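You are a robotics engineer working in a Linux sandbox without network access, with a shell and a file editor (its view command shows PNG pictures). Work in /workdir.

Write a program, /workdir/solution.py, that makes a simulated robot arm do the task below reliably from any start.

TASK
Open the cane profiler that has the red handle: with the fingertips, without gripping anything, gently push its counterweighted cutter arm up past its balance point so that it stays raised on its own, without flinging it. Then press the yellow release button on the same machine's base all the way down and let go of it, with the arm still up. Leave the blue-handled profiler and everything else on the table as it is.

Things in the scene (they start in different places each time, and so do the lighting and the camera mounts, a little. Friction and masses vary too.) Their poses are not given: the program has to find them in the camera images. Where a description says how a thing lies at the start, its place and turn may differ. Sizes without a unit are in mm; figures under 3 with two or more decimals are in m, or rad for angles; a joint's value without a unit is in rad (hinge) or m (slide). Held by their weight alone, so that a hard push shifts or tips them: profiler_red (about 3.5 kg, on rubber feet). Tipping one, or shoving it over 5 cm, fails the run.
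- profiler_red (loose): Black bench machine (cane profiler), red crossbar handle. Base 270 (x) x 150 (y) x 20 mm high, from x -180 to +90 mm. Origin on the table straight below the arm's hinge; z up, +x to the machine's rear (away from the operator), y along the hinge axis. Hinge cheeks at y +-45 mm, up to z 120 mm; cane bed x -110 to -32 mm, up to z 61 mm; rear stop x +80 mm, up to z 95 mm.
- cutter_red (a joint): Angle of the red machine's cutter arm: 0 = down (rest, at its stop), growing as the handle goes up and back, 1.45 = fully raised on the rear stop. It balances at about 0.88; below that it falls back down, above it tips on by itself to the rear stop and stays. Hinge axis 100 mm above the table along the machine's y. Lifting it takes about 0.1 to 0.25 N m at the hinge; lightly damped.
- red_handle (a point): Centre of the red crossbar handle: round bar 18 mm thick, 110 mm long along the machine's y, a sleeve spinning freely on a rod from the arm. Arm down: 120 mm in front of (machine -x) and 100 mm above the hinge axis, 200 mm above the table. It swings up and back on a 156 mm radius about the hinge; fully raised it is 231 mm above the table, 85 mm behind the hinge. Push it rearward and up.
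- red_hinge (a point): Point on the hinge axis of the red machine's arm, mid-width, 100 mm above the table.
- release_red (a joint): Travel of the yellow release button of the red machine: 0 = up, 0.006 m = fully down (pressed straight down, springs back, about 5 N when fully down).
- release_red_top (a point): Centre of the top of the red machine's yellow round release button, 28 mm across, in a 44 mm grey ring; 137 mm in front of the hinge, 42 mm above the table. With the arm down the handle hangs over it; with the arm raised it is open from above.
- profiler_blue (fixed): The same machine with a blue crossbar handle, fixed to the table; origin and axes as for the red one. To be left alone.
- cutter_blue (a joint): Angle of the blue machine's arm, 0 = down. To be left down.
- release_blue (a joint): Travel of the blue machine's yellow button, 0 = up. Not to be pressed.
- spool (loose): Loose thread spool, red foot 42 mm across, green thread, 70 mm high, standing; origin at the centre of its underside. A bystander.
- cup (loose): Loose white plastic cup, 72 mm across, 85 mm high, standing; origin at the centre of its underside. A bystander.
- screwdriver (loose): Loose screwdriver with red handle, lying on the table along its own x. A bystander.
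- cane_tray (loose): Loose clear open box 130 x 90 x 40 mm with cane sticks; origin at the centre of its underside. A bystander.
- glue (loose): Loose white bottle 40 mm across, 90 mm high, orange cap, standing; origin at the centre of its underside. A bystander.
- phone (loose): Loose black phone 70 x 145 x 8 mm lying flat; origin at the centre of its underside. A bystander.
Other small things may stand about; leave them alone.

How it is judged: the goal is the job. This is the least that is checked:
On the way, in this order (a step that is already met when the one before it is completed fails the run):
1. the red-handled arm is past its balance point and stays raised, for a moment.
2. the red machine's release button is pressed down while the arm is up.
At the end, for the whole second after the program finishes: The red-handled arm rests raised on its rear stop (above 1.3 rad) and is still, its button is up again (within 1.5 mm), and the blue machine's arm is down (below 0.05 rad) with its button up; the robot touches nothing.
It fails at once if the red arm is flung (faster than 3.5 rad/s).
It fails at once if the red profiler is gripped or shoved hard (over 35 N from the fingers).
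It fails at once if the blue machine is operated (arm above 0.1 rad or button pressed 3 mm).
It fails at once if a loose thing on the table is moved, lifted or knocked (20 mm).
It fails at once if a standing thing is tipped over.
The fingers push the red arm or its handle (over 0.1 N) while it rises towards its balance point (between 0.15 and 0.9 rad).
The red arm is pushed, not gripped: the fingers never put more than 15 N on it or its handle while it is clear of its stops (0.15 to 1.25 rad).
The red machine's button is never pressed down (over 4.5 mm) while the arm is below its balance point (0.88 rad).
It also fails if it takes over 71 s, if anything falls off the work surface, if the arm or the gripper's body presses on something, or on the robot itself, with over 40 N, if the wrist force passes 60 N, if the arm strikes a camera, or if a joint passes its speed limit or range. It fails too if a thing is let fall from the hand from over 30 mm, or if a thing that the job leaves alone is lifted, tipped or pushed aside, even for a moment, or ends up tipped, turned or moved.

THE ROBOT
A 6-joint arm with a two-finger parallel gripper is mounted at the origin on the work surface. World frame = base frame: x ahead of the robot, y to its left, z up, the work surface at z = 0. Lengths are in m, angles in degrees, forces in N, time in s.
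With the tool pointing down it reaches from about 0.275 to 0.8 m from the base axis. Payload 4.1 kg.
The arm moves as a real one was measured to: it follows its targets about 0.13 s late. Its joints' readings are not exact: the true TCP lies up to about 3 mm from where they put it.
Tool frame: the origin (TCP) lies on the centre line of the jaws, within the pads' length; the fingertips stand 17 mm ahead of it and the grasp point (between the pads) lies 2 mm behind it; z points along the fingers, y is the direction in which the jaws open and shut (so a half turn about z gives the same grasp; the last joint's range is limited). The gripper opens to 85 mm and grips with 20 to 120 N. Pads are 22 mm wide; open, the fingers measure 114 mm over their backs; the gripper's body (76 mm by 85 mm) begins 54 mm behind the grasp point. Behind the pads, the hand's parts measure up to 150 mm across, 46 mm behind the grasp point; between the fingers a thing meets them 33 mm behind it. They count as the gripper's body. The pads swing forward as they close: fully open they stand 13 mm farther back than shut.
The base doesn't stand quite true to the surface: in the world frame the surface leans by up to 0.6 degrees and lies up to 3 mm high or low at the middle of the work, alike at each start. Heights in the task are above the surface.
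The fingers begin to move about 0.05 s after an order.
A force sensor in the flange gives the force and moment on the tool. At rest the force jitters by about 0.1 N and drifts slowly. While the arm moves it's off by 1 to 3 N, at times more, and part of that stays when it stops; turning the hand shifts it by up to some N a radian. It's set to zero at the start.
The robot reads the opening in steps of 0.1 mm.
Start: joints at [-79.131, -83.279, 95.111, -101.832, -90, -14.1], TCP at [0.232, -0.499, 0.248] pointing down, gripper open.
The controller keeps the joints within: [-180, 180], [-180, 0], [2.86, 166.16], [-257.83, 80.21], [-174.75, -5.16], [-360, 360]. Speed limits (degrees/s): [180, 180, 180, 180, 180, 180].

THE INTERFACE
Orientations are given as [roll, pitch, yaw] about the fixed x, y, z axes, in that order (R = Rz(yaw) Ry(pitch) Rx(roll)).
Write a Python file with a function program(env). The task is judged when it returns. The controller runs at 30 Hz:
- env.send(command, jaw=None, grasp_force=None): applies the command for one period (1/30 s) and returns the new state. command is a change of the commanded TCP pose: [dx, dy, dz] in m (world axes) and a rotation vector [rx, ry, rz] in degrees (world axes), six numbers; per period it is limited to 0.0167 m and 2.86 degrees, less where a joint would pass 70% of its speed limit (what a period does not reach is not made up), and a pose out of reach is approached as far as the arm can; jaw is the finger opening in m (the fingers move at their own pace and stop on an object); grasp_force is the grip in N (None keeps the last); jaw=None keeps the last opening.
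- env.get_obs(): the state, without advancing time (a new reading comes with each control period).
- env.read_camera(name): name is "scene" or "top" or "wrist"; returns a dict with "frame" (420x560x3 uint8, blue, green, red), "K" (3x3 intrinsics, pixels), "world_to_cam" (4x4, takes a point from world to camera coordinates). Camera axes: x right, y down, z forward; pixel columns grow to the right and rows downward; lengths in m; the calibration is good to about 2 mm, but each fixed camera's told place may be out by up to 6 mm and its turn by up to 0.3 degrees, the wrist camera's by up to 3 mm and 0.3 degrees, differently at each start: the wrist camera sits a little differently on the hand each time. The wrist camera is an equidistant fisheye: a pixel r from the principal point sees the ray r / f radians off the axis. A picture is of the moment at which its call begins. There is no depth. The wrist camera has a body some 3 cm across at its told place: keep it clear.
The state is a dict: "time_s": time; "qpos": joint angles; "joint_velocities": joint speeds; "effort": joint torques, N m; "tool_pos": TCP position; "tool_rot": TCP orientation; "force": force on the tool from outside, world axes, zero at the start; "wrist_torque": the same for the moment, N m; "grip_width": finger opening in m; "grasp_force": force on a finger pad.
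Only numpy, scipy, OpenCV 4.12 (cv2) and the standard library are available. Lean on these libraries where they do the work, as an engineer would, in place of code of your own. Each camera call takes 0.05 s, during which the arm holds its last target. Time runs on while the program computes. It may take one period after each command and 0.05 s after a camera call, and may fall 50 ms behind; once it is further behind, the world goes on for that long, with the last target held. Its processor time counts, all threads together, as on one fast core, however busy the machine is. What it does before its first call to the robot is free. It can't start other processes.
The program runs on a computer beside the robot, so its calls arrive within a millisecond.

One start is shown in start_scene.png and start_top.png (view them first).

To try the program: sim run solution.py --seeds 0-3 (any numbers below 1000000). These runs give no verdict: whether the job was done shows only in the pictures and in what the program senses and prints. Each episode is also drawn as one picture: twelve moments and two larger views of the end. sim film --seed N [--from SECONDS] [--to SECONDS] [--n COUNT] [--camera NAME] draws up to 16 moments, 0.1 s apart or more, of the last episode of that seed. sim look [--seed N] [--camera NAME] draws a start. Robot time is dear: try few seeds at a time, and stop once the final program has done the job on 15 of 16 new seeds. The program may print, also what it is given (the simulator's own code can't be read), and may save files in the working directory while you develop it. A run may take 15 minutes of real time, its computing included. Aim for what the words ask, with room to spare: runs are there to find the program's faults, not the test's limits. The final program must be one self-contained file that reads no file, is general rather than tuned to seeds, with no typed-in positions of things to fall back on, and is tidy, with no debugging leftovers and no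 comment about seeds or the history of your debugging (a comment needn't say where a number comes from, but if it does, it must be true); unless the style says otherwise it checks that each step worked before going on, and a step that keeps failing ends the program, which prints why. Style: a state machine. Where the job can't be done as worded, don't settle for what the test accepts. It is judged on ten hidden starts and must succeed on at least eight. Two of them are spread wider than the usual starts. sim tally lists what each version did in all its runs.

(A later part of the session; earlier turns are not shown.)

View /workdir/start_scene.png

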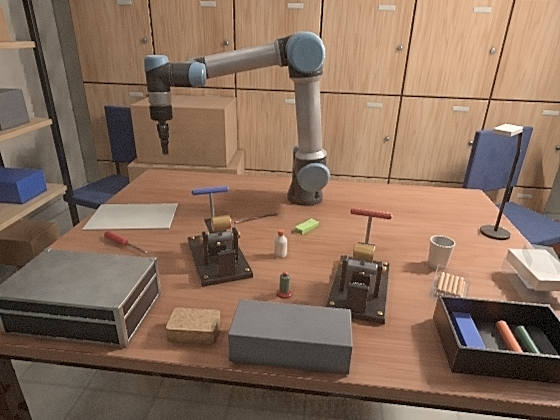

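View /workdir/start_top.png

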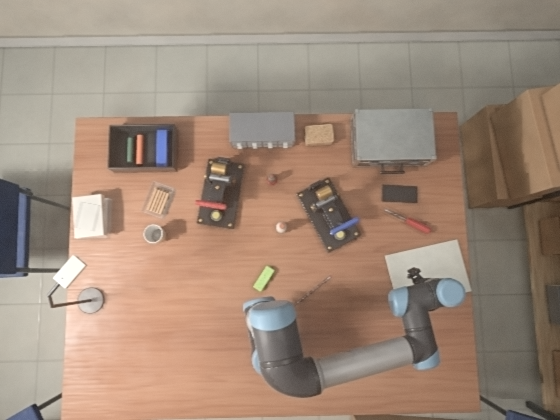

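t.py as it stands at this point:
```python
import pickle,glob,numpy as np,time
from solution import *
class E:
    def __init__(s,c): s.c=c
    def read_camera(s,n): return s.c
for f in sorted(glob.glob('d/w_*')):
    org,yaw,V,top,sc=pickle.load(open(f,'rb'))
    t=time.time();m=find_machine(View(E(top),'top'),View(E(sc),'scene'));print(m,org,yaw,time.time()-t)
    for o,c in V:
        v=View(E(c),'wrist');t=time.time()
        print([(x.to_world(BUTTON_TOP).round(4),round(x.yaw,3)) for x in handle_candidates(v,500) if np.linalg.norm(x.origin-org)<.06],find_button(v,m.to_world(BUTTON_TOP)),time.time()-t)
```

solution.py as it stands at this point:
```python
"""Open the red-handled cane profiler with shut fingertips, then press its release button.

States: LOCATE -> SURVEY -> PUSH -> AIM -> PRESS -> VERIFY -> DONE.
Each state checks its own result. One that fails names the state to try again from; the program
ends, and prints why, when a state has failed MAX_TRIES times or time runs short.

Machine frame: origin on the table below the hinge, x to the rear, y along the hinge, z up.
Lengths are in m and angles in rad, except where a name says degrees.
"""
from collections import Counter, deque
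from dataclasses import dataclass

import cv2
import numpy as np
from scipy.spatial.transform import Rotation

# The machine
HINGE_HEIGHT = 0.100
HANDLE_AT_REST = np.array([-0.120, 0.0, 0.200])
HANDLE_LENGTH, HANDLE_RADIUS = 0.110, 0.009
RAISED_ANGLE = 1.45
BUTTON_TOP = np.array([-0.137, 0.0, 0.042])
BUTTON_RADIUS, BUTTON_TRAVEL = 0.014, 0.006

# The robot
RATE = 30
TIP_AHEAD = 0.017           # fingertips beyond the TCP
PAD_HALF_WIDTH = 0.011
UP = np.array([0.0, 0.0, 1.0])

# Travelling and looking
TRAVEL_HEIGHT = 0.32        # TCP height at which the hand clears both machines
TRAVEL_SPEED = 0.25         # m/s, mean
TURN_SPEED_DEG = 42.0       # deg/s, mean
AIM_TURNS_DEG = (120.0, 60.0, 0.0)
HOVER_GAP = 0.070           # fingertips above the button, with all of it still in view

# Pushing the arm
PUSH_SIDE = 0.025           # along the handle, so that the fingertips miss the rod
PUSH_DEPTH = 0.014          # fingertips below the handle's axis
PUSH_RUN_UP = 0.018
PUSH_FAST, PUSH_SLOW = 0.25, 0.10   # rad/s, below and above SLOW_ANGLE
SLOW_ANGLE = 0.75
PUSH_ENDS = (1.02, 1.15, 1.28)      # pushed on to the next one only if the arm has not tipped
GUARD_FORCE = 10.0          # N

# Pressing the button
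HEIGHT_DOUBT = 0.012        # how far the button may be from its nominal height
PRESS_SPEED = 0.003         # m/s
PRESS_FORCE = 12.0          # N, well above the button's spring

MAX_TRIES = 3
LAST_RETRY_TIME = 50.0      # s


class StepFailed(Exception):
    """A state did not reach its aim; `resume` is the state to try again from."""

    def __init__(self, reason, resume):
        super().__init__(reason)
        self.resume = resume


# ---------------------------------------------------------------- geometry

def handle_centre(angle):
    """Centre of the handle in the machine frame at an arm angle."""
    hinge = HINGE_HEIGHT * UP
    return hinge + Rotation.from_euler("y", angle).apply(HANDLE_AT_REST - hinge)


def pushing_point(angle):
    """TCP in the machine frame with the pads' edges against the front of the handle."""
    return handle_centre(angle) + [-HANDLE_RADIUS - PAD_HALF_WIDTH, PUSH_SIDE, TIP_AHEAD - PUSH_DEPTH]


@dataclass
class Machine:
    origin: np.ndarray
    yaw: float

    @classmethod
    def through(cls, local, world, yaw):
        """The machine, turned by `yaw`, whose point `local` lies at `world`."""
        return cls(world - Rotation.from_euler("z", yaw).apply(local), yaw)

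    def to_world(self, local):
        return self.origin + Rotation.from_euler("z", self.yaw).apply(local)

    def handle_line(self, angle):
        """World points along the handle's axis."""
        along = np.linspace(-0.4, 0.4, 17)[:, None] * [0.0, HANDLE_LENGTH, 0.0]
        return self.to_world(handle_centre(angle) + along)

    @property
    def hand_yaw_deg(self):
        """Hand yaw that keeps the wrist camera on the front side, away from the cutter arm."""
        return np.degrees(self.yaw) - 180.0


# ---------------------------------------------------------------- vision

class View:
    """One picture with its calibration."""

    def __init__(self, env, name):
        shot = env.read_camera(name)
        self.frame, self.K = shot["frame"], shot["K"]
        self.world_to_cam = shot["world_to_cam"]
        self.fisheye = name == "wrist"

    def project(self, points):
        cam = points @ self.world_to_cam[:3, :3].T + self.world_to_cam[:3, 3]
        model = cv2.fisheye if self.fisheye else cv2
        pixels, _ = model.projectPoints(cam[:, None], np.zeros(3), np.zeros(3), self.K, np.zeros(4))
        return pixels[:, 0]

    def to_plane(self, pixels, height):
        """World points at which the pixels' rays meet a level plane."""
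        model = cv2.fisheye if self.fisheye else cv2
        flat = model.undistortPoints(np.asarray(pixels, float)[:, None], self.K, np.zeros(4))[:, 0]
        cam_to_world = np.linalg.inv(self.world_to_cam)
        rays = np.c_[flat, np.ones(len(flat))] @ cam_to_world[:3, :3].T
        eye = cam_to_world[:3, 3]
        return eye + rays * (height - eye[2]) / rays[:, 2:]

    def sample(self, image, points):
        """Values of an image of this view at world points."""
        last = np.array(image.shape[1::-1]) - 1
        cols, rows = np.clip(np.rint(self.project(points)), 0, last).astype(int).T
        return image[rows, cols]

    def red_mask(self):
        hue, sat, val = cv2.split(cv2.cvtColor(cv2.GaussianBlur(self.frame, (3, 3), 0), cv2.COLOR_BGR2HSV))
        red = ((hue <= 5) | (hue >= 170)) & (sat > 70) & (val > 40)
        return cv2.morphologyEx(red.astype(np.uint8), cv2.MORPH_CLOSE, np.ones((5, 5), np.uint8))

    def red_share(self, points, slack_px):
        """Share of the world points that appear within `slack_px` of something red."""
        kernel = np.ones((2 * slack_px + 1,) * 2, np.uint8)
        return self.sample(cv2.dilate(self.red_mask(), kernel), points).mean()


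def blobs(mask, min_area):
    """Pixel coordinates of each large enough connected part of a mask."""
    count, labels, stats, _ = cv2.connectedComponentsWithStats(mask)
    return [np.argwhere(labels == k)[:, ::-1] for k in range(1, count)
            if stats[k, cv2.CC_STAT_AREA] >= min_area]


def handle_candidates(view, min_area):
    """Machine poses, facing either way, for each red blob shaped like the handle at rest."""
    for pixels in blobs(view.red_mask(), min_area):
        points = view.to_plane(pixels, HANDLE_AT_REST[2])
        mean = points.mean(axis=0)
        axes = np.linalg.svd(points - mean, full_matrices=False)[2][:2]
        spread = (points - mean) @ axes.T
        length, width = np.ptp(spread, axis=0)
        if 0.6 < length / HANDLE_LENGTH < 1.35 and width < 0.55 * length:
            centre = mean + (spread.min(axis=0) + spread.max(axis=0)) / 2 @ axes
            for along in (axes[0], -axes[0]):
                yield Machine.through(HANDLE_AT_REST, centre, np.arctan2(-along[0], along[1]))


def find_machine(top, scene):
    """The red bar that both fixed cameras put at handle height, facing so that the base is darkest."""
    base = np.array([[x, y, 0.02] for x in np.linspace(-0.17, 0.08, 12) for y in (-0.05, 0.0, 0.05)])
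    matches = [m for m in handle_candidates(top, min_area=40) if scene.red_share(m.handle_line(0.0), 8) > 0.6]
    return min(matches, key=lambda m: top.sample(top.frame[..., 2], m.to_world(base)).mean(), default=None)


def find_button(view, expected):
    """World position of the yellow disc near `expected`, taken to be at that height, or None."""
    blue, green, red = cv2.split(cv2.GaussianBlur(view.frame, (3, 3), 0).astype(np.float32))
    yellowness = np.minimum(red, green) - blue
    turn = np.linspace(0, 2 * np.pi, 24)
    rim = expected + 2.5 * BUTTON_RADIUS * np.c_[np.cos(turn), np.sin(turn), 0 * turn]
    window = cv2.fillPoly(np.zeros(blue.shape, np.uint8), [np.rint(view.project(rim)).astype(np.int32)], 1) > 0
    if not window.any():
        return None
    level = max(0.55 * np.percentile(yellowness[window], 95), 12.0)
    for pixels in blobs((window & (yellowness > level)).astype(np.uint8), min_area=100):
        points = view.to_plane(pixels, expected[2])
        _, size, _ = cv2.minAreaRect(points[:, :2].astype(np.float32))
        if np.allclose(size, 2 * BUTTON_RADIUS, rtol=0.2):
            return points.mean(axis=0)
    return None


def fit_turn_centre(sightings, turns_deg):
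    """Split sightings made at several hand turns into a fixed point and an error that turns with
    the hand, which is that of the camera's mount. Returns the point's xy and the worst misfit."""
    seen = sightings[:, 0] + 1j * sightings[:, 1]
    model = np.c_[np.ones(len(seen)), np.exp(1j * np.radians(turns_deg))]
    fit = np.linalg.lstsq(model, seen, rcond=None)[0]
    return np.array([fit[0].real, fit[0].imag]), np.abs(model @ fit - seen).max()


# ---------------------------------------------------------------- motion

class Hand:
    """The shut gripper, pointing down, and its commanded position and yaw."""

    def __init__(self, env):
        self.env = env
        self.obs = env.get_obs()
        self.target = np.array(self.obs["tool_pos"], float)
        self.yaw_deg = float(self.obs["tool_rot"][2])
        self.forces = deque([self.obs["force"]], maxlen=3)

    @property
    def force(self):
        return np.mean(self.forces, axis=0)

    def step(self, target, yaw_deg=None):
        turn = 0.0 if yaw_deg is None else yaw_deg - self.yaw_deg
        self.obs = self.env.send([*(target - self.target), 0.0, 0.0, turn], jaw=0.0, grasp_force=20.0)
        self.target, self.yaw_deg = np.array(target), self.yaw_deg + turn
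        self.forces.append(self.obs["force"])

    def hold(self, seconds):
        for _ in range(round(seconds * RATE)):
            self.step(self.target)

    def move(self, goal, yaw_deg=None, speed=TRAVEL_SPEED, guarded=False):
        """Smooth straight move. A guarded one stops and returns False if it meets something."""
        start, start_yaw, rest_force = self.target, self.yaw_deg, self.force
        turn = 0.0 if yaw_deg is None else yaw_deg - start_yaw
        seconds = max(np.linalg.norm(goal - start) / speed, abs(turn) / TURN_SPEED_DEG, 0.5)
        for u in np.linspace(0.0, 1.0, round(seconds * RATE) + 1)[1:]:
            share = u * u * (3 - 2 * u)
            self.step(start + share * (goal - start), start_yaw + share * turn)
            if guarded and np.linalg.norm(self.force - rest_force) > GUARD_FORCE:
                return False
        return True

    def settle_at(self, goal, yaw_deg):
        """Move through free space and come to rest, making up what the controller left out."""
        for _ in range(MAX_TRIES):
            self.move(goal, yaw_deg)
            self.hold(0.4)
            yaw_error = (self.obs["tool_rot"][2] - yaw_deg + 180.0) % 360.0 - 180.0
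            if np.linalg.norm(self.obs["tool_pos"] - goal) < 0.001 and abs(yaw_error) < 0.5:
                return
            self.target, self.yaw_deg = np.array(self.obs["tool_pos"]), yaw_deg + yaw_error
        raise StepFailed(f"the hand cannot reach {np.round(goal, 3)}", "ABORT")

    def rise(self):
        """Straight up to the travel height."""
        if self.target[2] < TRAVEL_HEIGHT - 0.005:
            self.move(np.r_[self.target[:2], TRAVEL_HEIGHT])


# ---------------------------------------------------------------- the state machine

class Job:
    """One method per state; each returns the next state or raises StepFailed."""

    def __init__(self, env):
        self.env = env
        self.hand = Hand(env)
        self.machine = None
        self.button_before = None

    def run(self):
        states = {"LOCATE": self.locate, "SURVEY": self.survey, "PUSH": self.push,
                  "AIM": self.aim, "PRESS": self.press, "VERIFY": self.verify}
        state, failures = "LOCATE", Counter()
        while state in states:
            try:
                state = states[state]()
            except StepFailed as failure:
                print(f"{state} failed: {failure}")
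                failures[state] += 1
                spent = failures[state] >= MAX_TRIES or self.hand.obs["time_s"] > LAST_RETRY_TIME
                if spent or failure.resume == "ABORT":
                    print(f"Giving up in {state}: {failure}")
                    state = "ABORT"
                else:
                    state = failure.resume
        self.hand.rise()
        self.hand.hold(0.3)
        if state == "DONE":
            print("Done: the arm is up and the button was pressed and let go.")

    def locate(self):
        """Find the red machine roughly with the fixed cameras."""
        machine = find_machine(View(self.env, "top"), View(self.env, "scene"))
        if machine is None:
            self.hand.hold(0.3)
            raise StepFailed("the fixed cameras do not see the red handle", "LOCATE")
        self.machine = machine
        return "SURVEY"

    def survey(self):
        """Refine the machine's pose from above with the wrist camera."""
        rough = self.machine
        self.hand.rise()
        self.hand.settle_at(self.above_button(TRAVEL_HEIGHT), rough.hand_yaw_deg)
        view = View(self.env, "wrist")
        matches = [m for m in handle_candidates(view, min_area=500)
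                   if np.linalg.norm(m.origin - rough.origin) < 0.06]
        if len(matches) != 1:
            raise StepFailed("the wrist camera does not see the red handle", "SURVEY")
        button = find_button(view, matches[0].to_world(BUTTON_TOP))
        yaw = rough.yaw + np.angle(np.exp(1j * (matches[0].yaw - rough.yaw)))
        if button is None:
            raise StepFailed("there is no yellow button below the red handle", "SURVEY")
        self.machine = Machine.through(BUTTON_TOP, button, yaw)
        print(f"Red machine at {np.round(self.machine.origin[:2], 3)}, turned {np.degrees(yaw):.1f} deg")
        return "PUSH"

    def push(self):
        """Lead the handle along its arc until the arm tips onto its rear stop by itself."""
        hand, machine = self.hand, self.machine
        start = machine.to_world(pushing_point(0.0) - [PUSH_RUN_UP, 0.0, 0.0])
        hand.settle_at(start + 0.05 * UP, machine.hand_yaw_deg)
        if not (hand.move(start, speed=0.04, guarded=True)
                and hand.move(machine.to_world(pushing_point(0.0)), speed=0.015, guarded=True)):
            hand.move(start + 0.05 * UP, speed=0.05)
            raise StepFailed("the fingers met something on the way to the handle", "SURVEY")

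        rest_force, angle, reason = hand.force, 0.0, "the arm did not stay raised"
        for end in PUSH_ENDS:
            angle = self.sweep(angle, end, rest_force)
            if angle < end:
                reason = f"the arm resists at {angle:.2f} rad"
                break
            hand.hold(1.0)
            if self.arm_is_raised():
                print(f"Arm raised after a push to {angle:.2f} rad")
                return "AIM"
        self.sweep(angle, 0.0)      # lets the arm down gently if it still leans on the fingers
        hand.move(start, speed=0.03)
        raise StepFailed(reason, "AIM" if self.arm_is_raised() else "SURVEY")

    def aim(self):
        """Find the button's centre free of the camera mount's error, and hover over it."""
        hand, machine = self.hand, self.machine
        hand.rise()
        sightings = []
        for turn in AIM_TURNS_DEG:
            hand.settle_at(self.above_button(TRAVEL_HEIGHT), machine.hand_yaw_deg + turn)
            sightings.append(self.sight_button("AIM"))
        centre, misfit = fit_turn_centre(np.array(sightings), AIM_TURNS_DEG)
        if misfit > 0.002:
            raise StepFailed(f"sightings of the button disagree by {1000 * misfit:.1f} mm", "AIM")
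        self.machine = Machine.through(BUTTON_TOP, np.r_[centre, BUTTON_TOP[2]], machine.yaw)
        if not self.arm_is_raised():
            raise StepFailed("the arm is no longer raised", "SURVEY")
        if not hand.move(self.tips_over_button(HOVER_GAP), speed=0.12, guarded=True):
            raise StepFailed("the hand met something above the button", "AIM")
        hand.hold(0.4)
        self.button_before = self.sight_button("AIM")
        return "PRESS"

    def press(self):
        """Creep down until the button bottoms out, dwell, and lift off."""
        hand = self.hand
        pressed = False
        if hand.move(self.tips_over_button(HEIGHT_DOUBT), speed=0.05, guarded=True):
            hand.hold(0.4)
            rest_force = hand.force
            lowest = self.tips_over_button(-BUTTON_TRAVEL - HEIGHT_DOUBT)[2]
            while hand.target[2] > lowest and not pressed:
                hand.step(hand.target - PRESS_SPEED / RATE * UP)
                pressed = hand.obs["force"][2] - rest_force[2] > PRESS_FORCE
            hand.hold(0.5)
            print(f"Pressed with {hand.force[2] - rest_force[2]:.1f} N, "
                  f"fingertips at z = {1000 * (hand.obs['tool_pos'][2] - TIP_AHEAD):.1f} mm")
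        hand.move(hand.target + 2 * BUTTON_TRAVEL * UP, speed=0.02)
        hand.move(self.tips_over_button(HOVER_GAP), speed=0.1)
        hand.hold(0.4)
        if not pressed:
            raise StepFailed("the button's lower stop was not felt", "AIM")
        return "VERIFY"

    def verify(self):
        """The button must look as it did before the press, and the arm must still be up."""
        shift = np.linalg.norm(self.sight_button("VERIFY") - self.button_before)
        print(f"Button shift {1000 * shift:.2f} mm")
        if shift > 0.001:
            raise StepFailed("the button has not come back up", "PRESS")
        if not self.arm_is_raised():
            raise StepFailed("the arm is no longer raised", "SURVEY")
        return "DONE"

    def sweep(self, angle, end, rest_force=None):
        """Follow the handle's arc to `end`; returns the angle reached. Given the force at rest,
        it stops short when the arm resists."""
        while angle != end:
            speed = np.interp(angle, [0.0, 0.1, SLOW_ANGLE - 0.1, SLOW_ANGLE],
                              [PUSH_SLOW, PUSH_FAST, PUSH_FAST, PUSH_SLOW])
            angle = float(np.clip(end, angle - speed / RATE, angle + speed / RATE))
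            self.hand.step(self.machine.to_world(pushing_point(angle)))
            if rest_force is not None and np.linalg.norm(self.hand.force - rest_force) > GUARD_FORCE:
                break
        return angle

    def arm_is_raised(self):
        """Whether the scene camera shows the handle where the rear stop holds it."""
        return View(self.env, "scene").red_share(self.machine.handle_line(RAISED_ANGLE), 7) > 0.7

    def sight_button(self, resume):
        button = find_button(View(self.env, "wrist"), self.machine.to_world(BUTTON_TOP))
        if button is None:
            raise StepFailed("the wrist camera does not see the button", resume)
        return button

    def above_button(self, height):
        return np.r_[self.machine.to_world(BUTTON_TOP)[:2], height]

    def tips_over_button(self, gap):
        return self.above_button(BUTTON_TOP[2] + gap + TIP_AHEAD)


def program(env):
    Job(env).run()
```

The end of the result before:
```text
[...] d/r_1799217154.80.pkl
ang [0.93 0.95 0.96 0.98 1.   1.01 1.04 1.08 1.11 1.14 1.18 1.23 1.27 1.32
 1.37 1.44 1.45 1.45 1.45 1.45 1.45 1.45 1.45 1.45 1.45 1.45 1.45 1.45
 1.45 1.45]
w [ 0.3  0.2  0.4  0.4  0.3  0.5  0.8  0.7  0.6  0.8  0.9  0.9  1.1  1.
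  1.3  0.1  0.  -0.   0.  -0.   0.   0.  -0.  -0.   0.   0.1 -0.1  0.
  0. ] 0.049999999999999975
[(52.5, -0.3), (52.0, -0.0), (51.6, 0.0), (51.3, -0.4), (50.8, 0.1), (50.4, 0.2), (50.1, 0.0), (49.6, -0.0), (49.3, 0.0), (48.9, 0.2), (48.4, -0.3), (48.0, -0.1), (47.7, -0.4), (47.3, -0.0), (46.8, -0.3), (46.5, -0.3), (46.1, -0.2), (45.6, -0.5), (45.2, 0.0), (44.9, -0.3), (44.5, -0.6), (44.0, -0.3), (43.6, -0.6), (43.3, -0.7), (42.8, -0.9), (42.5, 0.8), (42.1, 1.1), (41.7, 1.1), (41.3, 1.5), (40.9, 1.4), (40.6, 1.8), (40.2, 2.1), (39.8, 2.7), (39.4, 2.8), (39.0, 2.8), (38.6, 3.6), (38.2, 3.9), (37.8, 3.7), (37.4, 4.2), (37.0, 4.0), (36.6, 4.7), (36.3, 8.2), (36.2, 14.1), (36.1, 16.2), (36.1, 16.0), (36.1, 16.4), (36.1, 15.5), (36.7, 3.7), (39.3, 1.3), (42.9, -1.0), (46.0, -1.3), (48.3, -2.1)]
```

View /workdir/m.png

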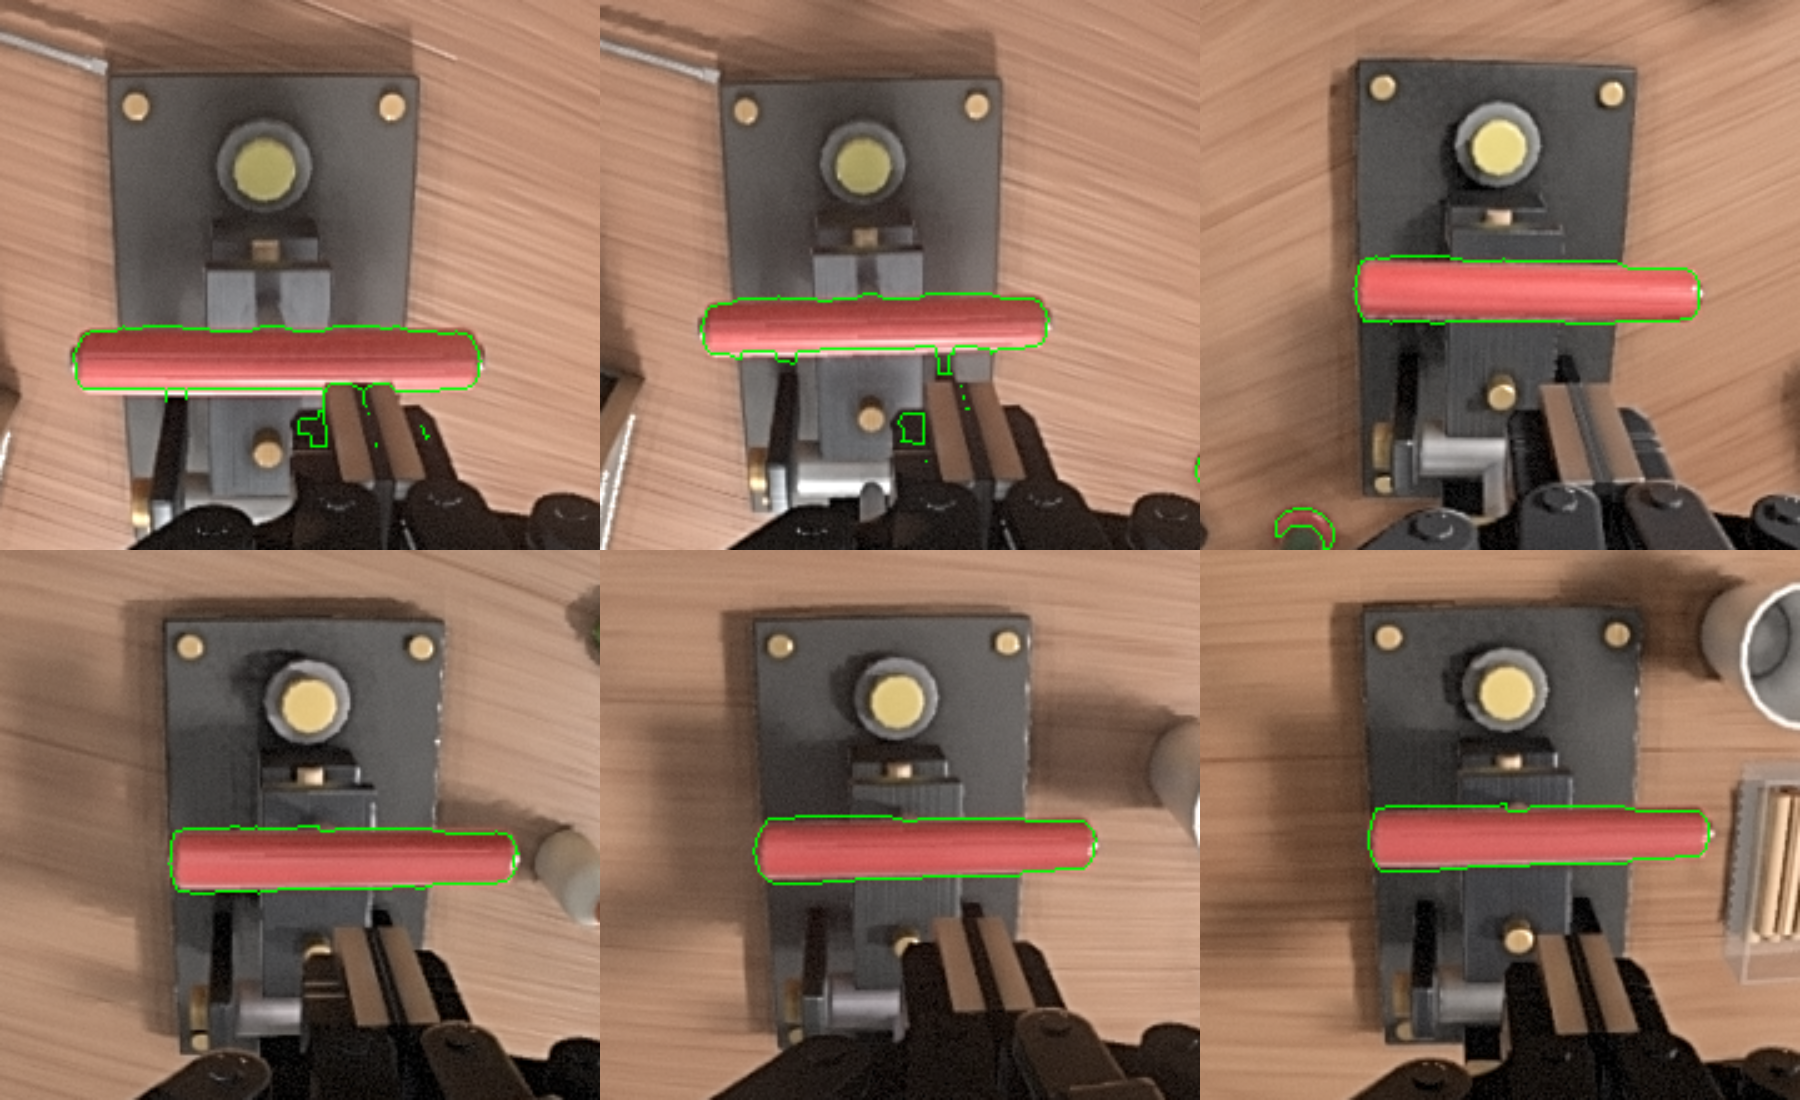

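```bash
cd /workdir; python3 - <<'E'
s=open('solution.py').read()
def rep(a,b):
    global s
    assert a in s,a
    s=s.replace(a,b)
rep("""        hue, sat, val = cv2.split(cv2.cvtColor(cv2.GaussianBlur(self.frame, (3, 3), 0), cv2.COLOR_BGR2HSV))
        red = ((hue <= 5) | (hue >= 170)) & (sat > 70) & (val > 40)
""","""        smooth = cv2.GaussianBlur(self.frame, (3, 3), 0)
        hue, saturation, _ = cv2.split(cv2.cvtColor(smooth, cv2.COLOR_BGR2HSV))
        excess_red = cv2.subtract(smooth[..., 2], smooth[..., 1])
        red = ((hue <= 5) | (hue >= 170)) & (saturation > 70) & (excess_red > 28)
""")
rep("""PRESS_FORCE = 12.0          # N, well above the button's spring
""","""PRESS_FORCE = 11.0          # N, well above the button's spring
MIN_SPRING_FORCE = 1.0      # N, to be felt on the way down
MAX_BUTTON_SHIFT = 0.0005   # apparent sideways shift, from the hover, of a button left partly down
""")
rep("""LAST_RETRY_TIME = 50.0      # s
""","""TIME_LIMIT = 71.0           # s
TIME_TO_FINISH = {"LOCATE": 41.0, "SURVEY": 37.0, "AIM": 25.0, "PRESS": 13.0}
""")
rep('''    """A state did not reach its aim; `resume` is the state to try again from."""''','''    """A state did not reach its aim; `resume` is the state to try again from, or "ABORT"."""''')
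rep("""                spent = failures[state] >= MAX_TRIES or self.hand.obs["time_s"] > LAST_RETRY_TIME
                if spent or failure.resume == "ABORT":
                    print(f"Giving up in {state}: {failure}")
                    state = "ABORT"
                else:
                    state = failure.resume
""","""                time_left = TIME_LIMIT - self.hand.obs["time_s"]
                if failures[state] < MAX_TRIES and TIME_TO_FINISH.get(failure.resume, np.inf) < time_left:
                    state = failure.resume
                else:
                    print(f"Giving up after {failures[state]} failure(s) in {state}, "
                          f"with {time_left:.0f} s left: {failure}")
                    state = "ABORT"
""")
rep('''        """Smooth straight move. A guarded one stops and returns False if it meets something."""
''','''        """Smooth move that swings round the robot's base rather than cutting in towards it.
        A guarded one stops and returns False if it meets something."""
''')
rep("""        for u in np.linspace""","""        start_xy, goal_xy = complex(*start[:2]), complex(*goal[:2])
        for u in np.linspace""")
rep("""            self.step(start + share * (goal - start), start_yaw + share * turn)
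""","""            xy = start_xy * (goal_xy / start_xy) ** share
            height = start[2] + share * (goal[2] - start[2])
            self.step(np.array([xy.real, xy.imag, height]), start_yaw + share * turn)
""")
a=s.index("    def press(self)");b=s.index("    def sweep(self")
s=s[:a]+'''    def press(self):
        """Press the button onto its lower stop and lift off to the hover again."""
        hand = self.hand
        try:
            if not hand.move(self.tips_over_button(HEIGHT_DOUBT), speed=0.05, guarded=True):
                raise StepFailed("the fingers met something above the button", "AIM")
            heights, forces = self.creep_down()
        finally:
            hand.move(hand.target + 2 * BUTTON_TRAVEL * UP, speed=0.02)
            hand.move(self.tips_over_button(HOVER_GAP), speed=0.1)
            hand.hold(0.4)
        if forces[-1] < 0.75 * PRESS_FORCE:
            raise StepFailed("the button's lower stop was not felt", "AIM")
        above_stop = (heights - heights[-1]) / BUTTON_TRAVEL
        sprung = forces[(above_stop > 0.15) & (above_stop < 0.6)]
        free = forces[(above_stop > 1.1) & (above_stop < 1.8)]
        spring = np.median(sprung) - np.median(free) if sprung.size and free.size else 0.0
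        if spring < MIN_SPRING_FORCE:
            raise StepFailed("the fingers stopped without feeling the button's spring", "AIM")
        print(f"Button pressed: {spring:.1f} N on the way down, {forces[-1]:.1f} N on its stop")
        return "VERIFY"

    def verify(self):
        """The button must look as it did before the press, and the arm must still be up."""
        if np.linalg.norm(self.sight_button("PRESS") - self.button_before) > MAX_BUTTON_SHIFT:
            raise StepFailed("the button has not come back up", "PRESS")
        if not self.arm_is_raised():
            raise StepFailed("the arm is no longer raised", "SURVEY")
        return "DONE"

    def creep_down(self):
        """Lower the fingers until they meet a firm stop, and dwell there. Returns the TCP heights
        and upward forces on the way; the last pair is that of the dwell."""
        hand = self.hand
        hand.hold(0.4)
        rest_force = hand.force[2]
        lowest = self.tips_over_button(-BUTTON_TRAVEL - HEIGHT_DOUBT)[2]
        trace = []
        while hand.target[2] > lowest and hand.obs["force"][2] - rest_force < PRESS_FORCE:
            hand.step(hand.target - PRESS_SPEED / RATE * UP)
            trace.append((hand.obs["tool_pos"][2], hand.obs["force"][2] - rest_force))
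        hand.hold(0.5)
        trace.append((hand.obs["tool_pos"][2], hand.force[2] - rest_force))
        return np.transpose(trace)

'''+s[b:]
open('solution.py','w').write(s)
E
python3 t.py; sim run solution.py --seeds 100-103
```

```text
Machine(origin=array([6.43561043e-01, 1.47402530e-01, 2.77555756e-16]), yaw=np.float64(-0.4274914335588082)) [0.64304411 0.14523537 0.        ] -0.43985750281372527 0.014792680740356445
[(array([0.5168, 0.2061, 0.042 ]), np.float64(-0.442))] [0.51520522 0.20387309 0.042     ] 0.00840616226196289
[(array([0.5169, 0.2066, 0.042 ]), np.float64(-0.436))] [0.51499371 0.2042939  0.042     ] 0.0075681209564208984
[] [0.51446994 0.20503321 0.042     ] 0.00550389289855957
[] [0.51419537 0.20515141 0.042     ] 0.006006717681884766
[(array([0.5168, 0.2063, 0.042 ]), np.float64(-0.436))] [0.51513914 0.20412263 0.042     ] 0.006443023681640625
Machine(origin=array([ 6.66121989e-01, -2.05205314e-01,  3.33066907e-16]), yaw=np.float64(0.33879525093146273)) [ 0.66436609 -0.20223207  0.        ] 0.35051109454034374 0.006260395050048828
[(array([ 0.5492, -0.2612,  0.042 ]), np.float64(0.346))] [ 0.5470953  -0.26382974  0.042     ] 0.006400346755981445
[(array([ 0.5495, -0.2609,  0.042 ]), np.float64(0.362))] [ 0.54687098 -0.26367559  0.042     ] 0.006649017333984375
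[] [ 0.54670589 -0.26327709  0.042     ] 0.0053708553314208984
[(array([ 0.5497, -0.2663,  0.042 ]), np.float64(0.424))] [ 0.54495671 -0.26501861  0.042     ] 0.0060329437255859375
[(array([ 0.5496, -0.2607,  0.042 ]), np.float64(0.345))] [ 0.54686267 -0.26388594  0.042     ] 0.0066089630126953125
seed 100: ran (35.98 s)
  peaks (forces smoothed over 0.04 s; joint_speed as a share of its limit): {'wrist_N': 18.66, 'joint_speed': 0.58}
  printed:
    Red machine at [0.605 0.14 ], turned -2.7 deg
    Arm raised after a push to 1.02 rad
    Button pressed: 2.7 N on the way down, 16.5 N on its stop
    Done: the arm is up and the button was pressed and let go.
seed 101: ran (35.38 s)
  peaks (forces smoothed over 0.04 s; joint_speed as a share of its limit): {'wrist_N': 18.16, 'joint_speed': 0.45}
  printed:
    Red machine at [ 0.595 -0.25 ], turned -21.1 deg
    Arm raised after a push to 1.02 rad
    Button pressed: 3.7 N on the way down, 15.8 N on its stop
    Done: the arm is up and the button was pressed and let go.
seed 102: ran (37.02 s)
  peaks (forces smoothed over 0.04 s; joint_speed as a share of its limit): {'wrist_N': 17.2, 'joint_speed': 0.57}
  printed:
    Red machine at [0.61  0.264], turned -18.4 deg
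    Arm raised after a push to 1.02 rad
    Button pressed: 3.7 N on the way down, 15.1 N on its stop
    Done: the arm is up and the button was pressed and let go.
seed 103: ran (36.48 s)
  peaks (forces smoothed over 0.04 s; joint_speed as a share of its limit): {'wrist_N': 17.45, 'joint_speed': 0.54}
  printed:
    Red machine at [0.56  0.065], turned -27.0 deg
    Arm raised after a push to 1.02 rad
    Button pressed: 3.6 N on the way down, 16.0 N on its stop
    Done: the arm is up and the button was pressed and let go.
seed 100 drawn, picture: /workdir/pics/film_13_100.png
seed 101 drawn, picture: /workdir/pics/film_13_101.png
seed 102 drawn, picture: /workdir/pics/film_13_102.png
seed 103 drawn, picture: /workdir/pics/film_13_103.png
4 run
```

```bash
cd /workdir; sim run solution.py --seeds 104-109 | grep -v drawn; sim film --seed 103 --from 5.5 --to 14 --n 8 --camera scene; sim film --seed 103 --from 25 --to 35 --n 8 --camera wrist
```

View /workdir/pics/film_13_103.png

```text
seed 104: ran (37.22 s)
  peaks (forces smoothed over 0.04 s; joint_speed as a share of its limit): {'wrist_N': 15.69, 'joint_speed': 0.53}
  printed:
    Red machine at [0.582 0.338], turned -5.0 deg
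    Arm raised after a push to 1.02 rad
    Button pressed: 3.2 N on the way down, 14.6 N on its stop
    Done: the arm is up and the button was pressed and let go.
seed 105: ran (36.48 s)
  peaks (forces smoothed over 0.04 s; joint_speed as a share of its limit): {'wrist_N': 18.01, 'joint_speed': 0.59}
  printed:
    Red machine at [0.572 0.179], turned -15.5 deg
    Arm raised after a push to 1.02 rad
    Button pressed: 3.5 N on the way down, 16.5 N on its stop
    Done: the arm is up and the button was pressed and let go.
seed 106: ran (34.52 s)
  peaks (forces smoothed over 0.04 s; joint_speed as a share of its limit): {'wrist_N': 16.86, 'joint_speed': 0.49}
  printed:
    Red machine at [ 0.647 -0.196], turned 15.1 deg
    Arm raised after a push to 1.02 rad
    Button pressed: 4.0 N on the way down, 15.2 N on its stop
    Done: the arm is up and the button was pressed and let go.
seed 107: ran (36.95 s)
  peaks (forces smoothed over 0.04 s; joint_speed as a share of its limit): {'wrist_N': 14.41, 'joint_speed': 0.56}
  printed:
    Red machine at [0.684 0.181], turned -31.5 deg
    Arm raised after a push to 1.02 rad
    Button pressed: 3.6 N on the way down, 14.3 N on its stop
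    Done: the arm is up and the button was pressed and let go.
seed 108: ran (35.98 s)
  peaks (forces smoothed over 0.04 s; joint_speed as a share of its limit): {'wrist_N': 17.95, 'joint_speed': 0.55}
  printed:
    Red machine at [0.529 0.217], turned 15.7 deg
    Arm raised after a push to 1.02 rad
    Button pressed: 4.1 N on the way down, 16.6 N on its stop
    Done: the arm is up and the button was pressed and let go.
seed 109: ran (34.48 s)
  peaks (forces smoothed over 0.04 s; joint_speed as a share of its limit): {'wrist_N': 16.74, 'joint_speed': 0.42}
  printed:
    Red machine at [ 0.569 -0.356], turned -2.7 deg
    Arm raised after a push to 1.02 rad
    Button pressed: 3.4 N on the way down, 14.8 N on its stop
    Done: the arm is up and the button was pressed and let go.
6 run
picture: /workdir/pics/part_0_103.png
picture: /workdir/pics/part_1_103.png
```

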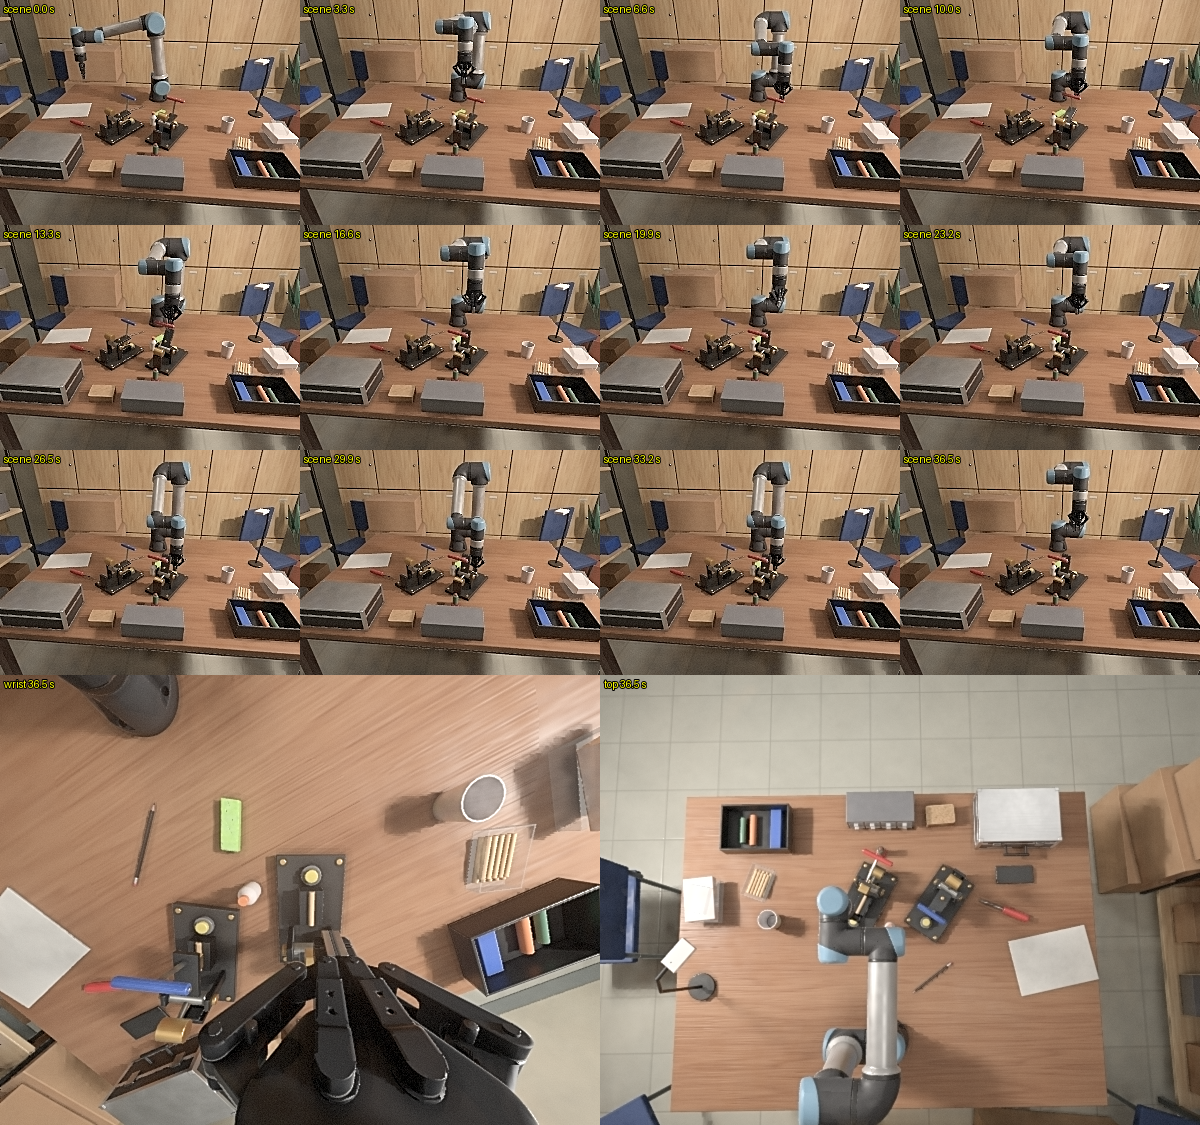

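View /workdir/pics/part_1_103.png

```bash
cd /workdir; sim run solution.py --seeds 110-115 | grep -v drawn; sim tally; ls pics | grep film
```

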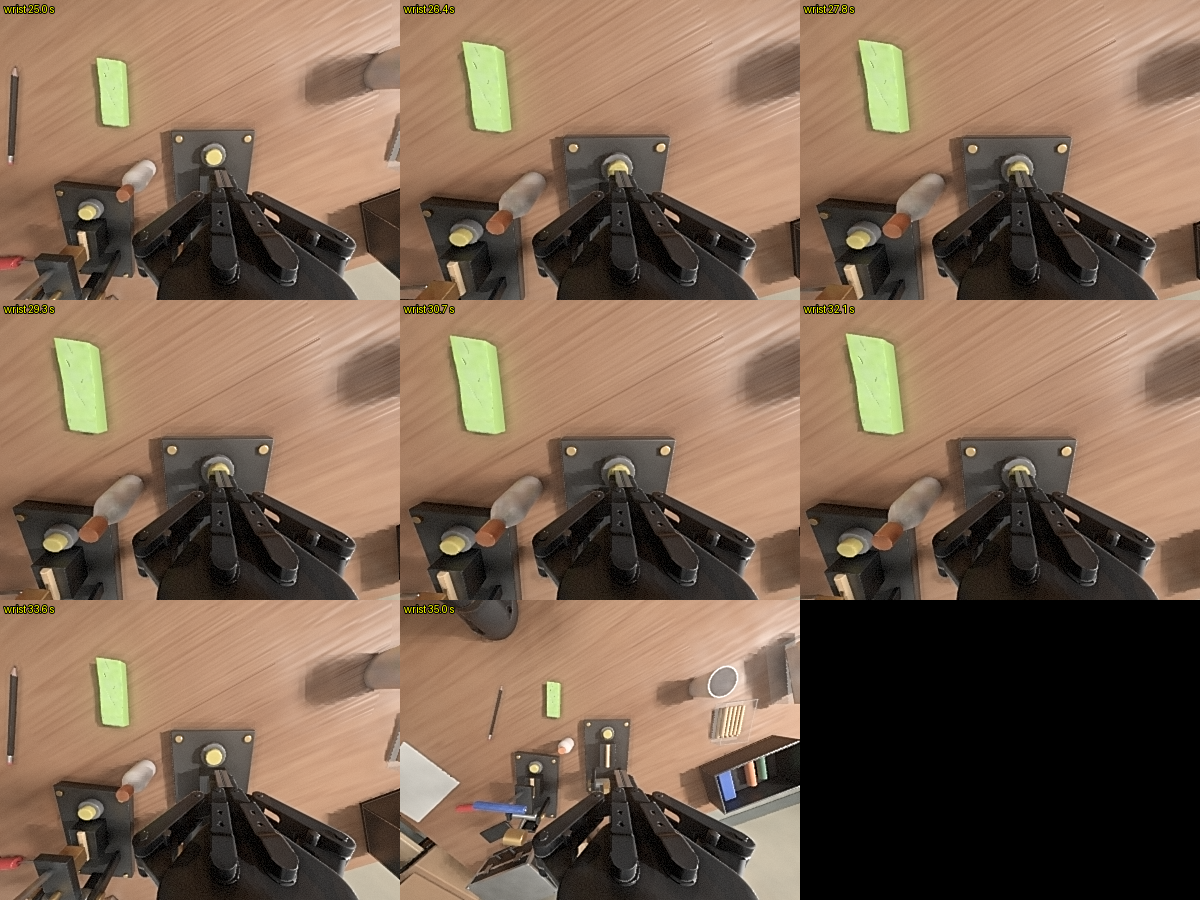

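```text
seed 110: ran (34.45 s)
  peaks (forces smoothed over 0.04 s; joint_speed as a share of its limit): {'wrist_N': 18.61, 'joint_speed': 0.49}
  printed:
    Red machine at [ 0.541 -0.099], turned 25.0 deg
    Arm raised after a push to 1.02 rad
    Button pressed: 4.1 N on the way down, 16.8 N on its stop
    Done: the arm is up and the button was pressed and let go.
seed 111: ran (36.22 s)
  peaks (forces smoothed over 0.04 s; joint_speed as a share of its limit): {'wrist_N': 16.07, 'joint_speed': 0.59}
  printed:
    Red machine at [0.602 0.184], turned -5.7 deg
    Arm raised after a push to 1.02 rad
    Button pressed: 4.1 N on the way down, 14.8 N on its stop
    Done: the arm is up and the button was pressed and let go.
seed 112: ran (36.72 s)
  peaks (forces smoothed over 0.04 s; joint_speed as a share of its limit): {'wrist_N': 15.8, 'joint_speed': 0.53}
  printed:
    Red machine at [0.677 0.236], turned -1.7 deg
    Arm raised after a push to 1.02 rad
    Button pressed: 4.1 N on the way down, 13.8 N on its stop
    Done: the arm is up and the button was pressed and let go.
seed 113: ran (36.35 s)
  peaks (forces smoothed over 0.04 s; joint_speed as a share of its limit): {'wrist_N': 17.86, 'joint_speed': 0.59}
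  printed:
    Red machine at [0.594 0.192], turned -8.1 deg
    Arm raised after a push to 1.02 rad
    Button pressed: 3.5 N on the way down, 16.2 N on its stop
    Done: the arm is up and the button was pressed and let go.
seed 114: ran (34.85 s)
  peaks (forces smoothed over 0.04 s; joint_speed as a share of its limit): {'wrist_N': 17.43, 'joint_speed': 0.44}
  printed:
    Red machine at [ 0.524 -0.201], turned 0.6 deg
    Arm raised after a push to 1.02 rad
    Button pressed: 4.0 N on the way down, 15.6 N on its stop
    Done: the arm is up and the button was pressed and let go.
seed 115: ran (34.38 s)
  peaks (forces smoothed over 0.04 s; joint_speed as a share of its limit): {'wrist_N': 19.03, 'joint_speed': 0.46}
  printed:
    Red machine at [ 0.528 -0.186], turned 18.6 deg
    Arm raised after a push to 1.02 rad
    Button pressed: 4.0 N on the way down, 16.2 N on its stop
    Done: the arm is up and the button was pressed and let go.
6 run
version 1, probe.py: 2 runs, on seeds 0-1; peak wrist force 0 N, highest fall 0 mm, largest shift of a thing to be left alone 0 mm
version 2, probe2.py: 2 runs, on seeds 0-1; peak wrist force 1 N, highest fall 0 mm, largest shift of a thing to be left alone 0 mm
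version 3, dev.py: 2 runs, on seeds 0-1; peak wrist force 18 N, highest fall 0 mm, largest shift of a thing to be left alone 0 mm
version 4, dev.py: 3 runs, on seeds 2-4; peak wrist force 20 N, highest fall 0 mm, largest shift of a thing to be left alone 0 mm
version 5, solution.py as it stands: 16 runs, on seeds 100-115; peak wrist force 19 N, highest fall 0 mm, largest shift of a thing to be left alone 0 mm
film_13_100.png
film_13_101.png
film_13_102.png
film_13_103.png
film_19_104.png
film_19_105.png
film_19_106.png
film_19_107.png
film_19_108.png
film_19_109.png
film_25_110.png
film_25_111.png
film_25_112.png
film_25_113.png
film_25_114.png
film_25_115.png
film_4_0.png
film_4_1.png
film_6_0.png
film_6_1.png
film_9_2.png
film_9_3.png
film_9_4.png
```

```bash
cd /workdir; python3 -c "
import cv2,numpy as np,glob
I=[cv2.resize(cv2.imread(glob.glob(f'pics/film_*_{s}.png')[0])[790:980,730:1030],None,fx=1.5,fy=1.5) for s in range(100,116)]
cv2.imwrite('m.png',np.vstack([np.hstack(I[i:i+4]) for i in range(0,16,4)]))"; rm -rf probe.py probe2.py dev.py t.py t2.py t3.py a.py v.py d __pycache__; grep -n "seed\|open(" solution.py; ls
```

View /workdir/m.png

```text
m.png
pics
solution.py
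start_scene.png
start_top.png
```

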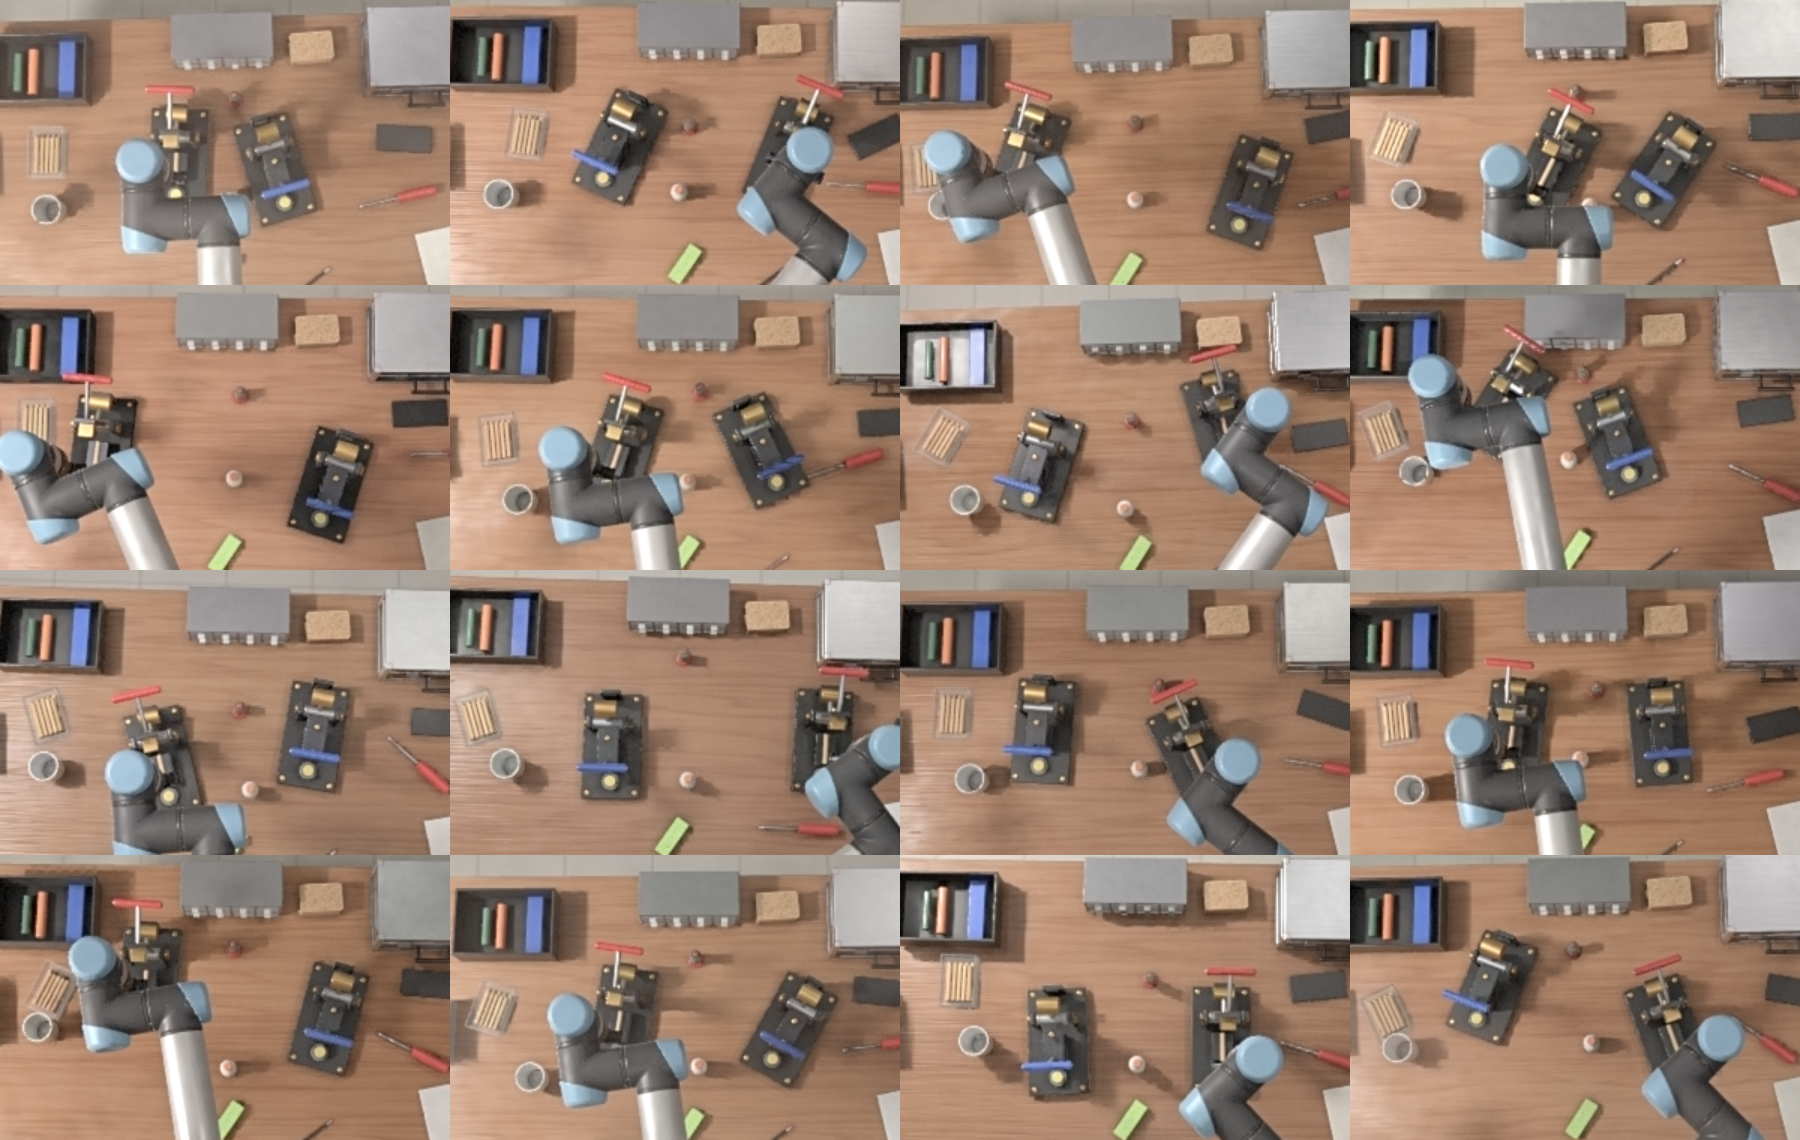

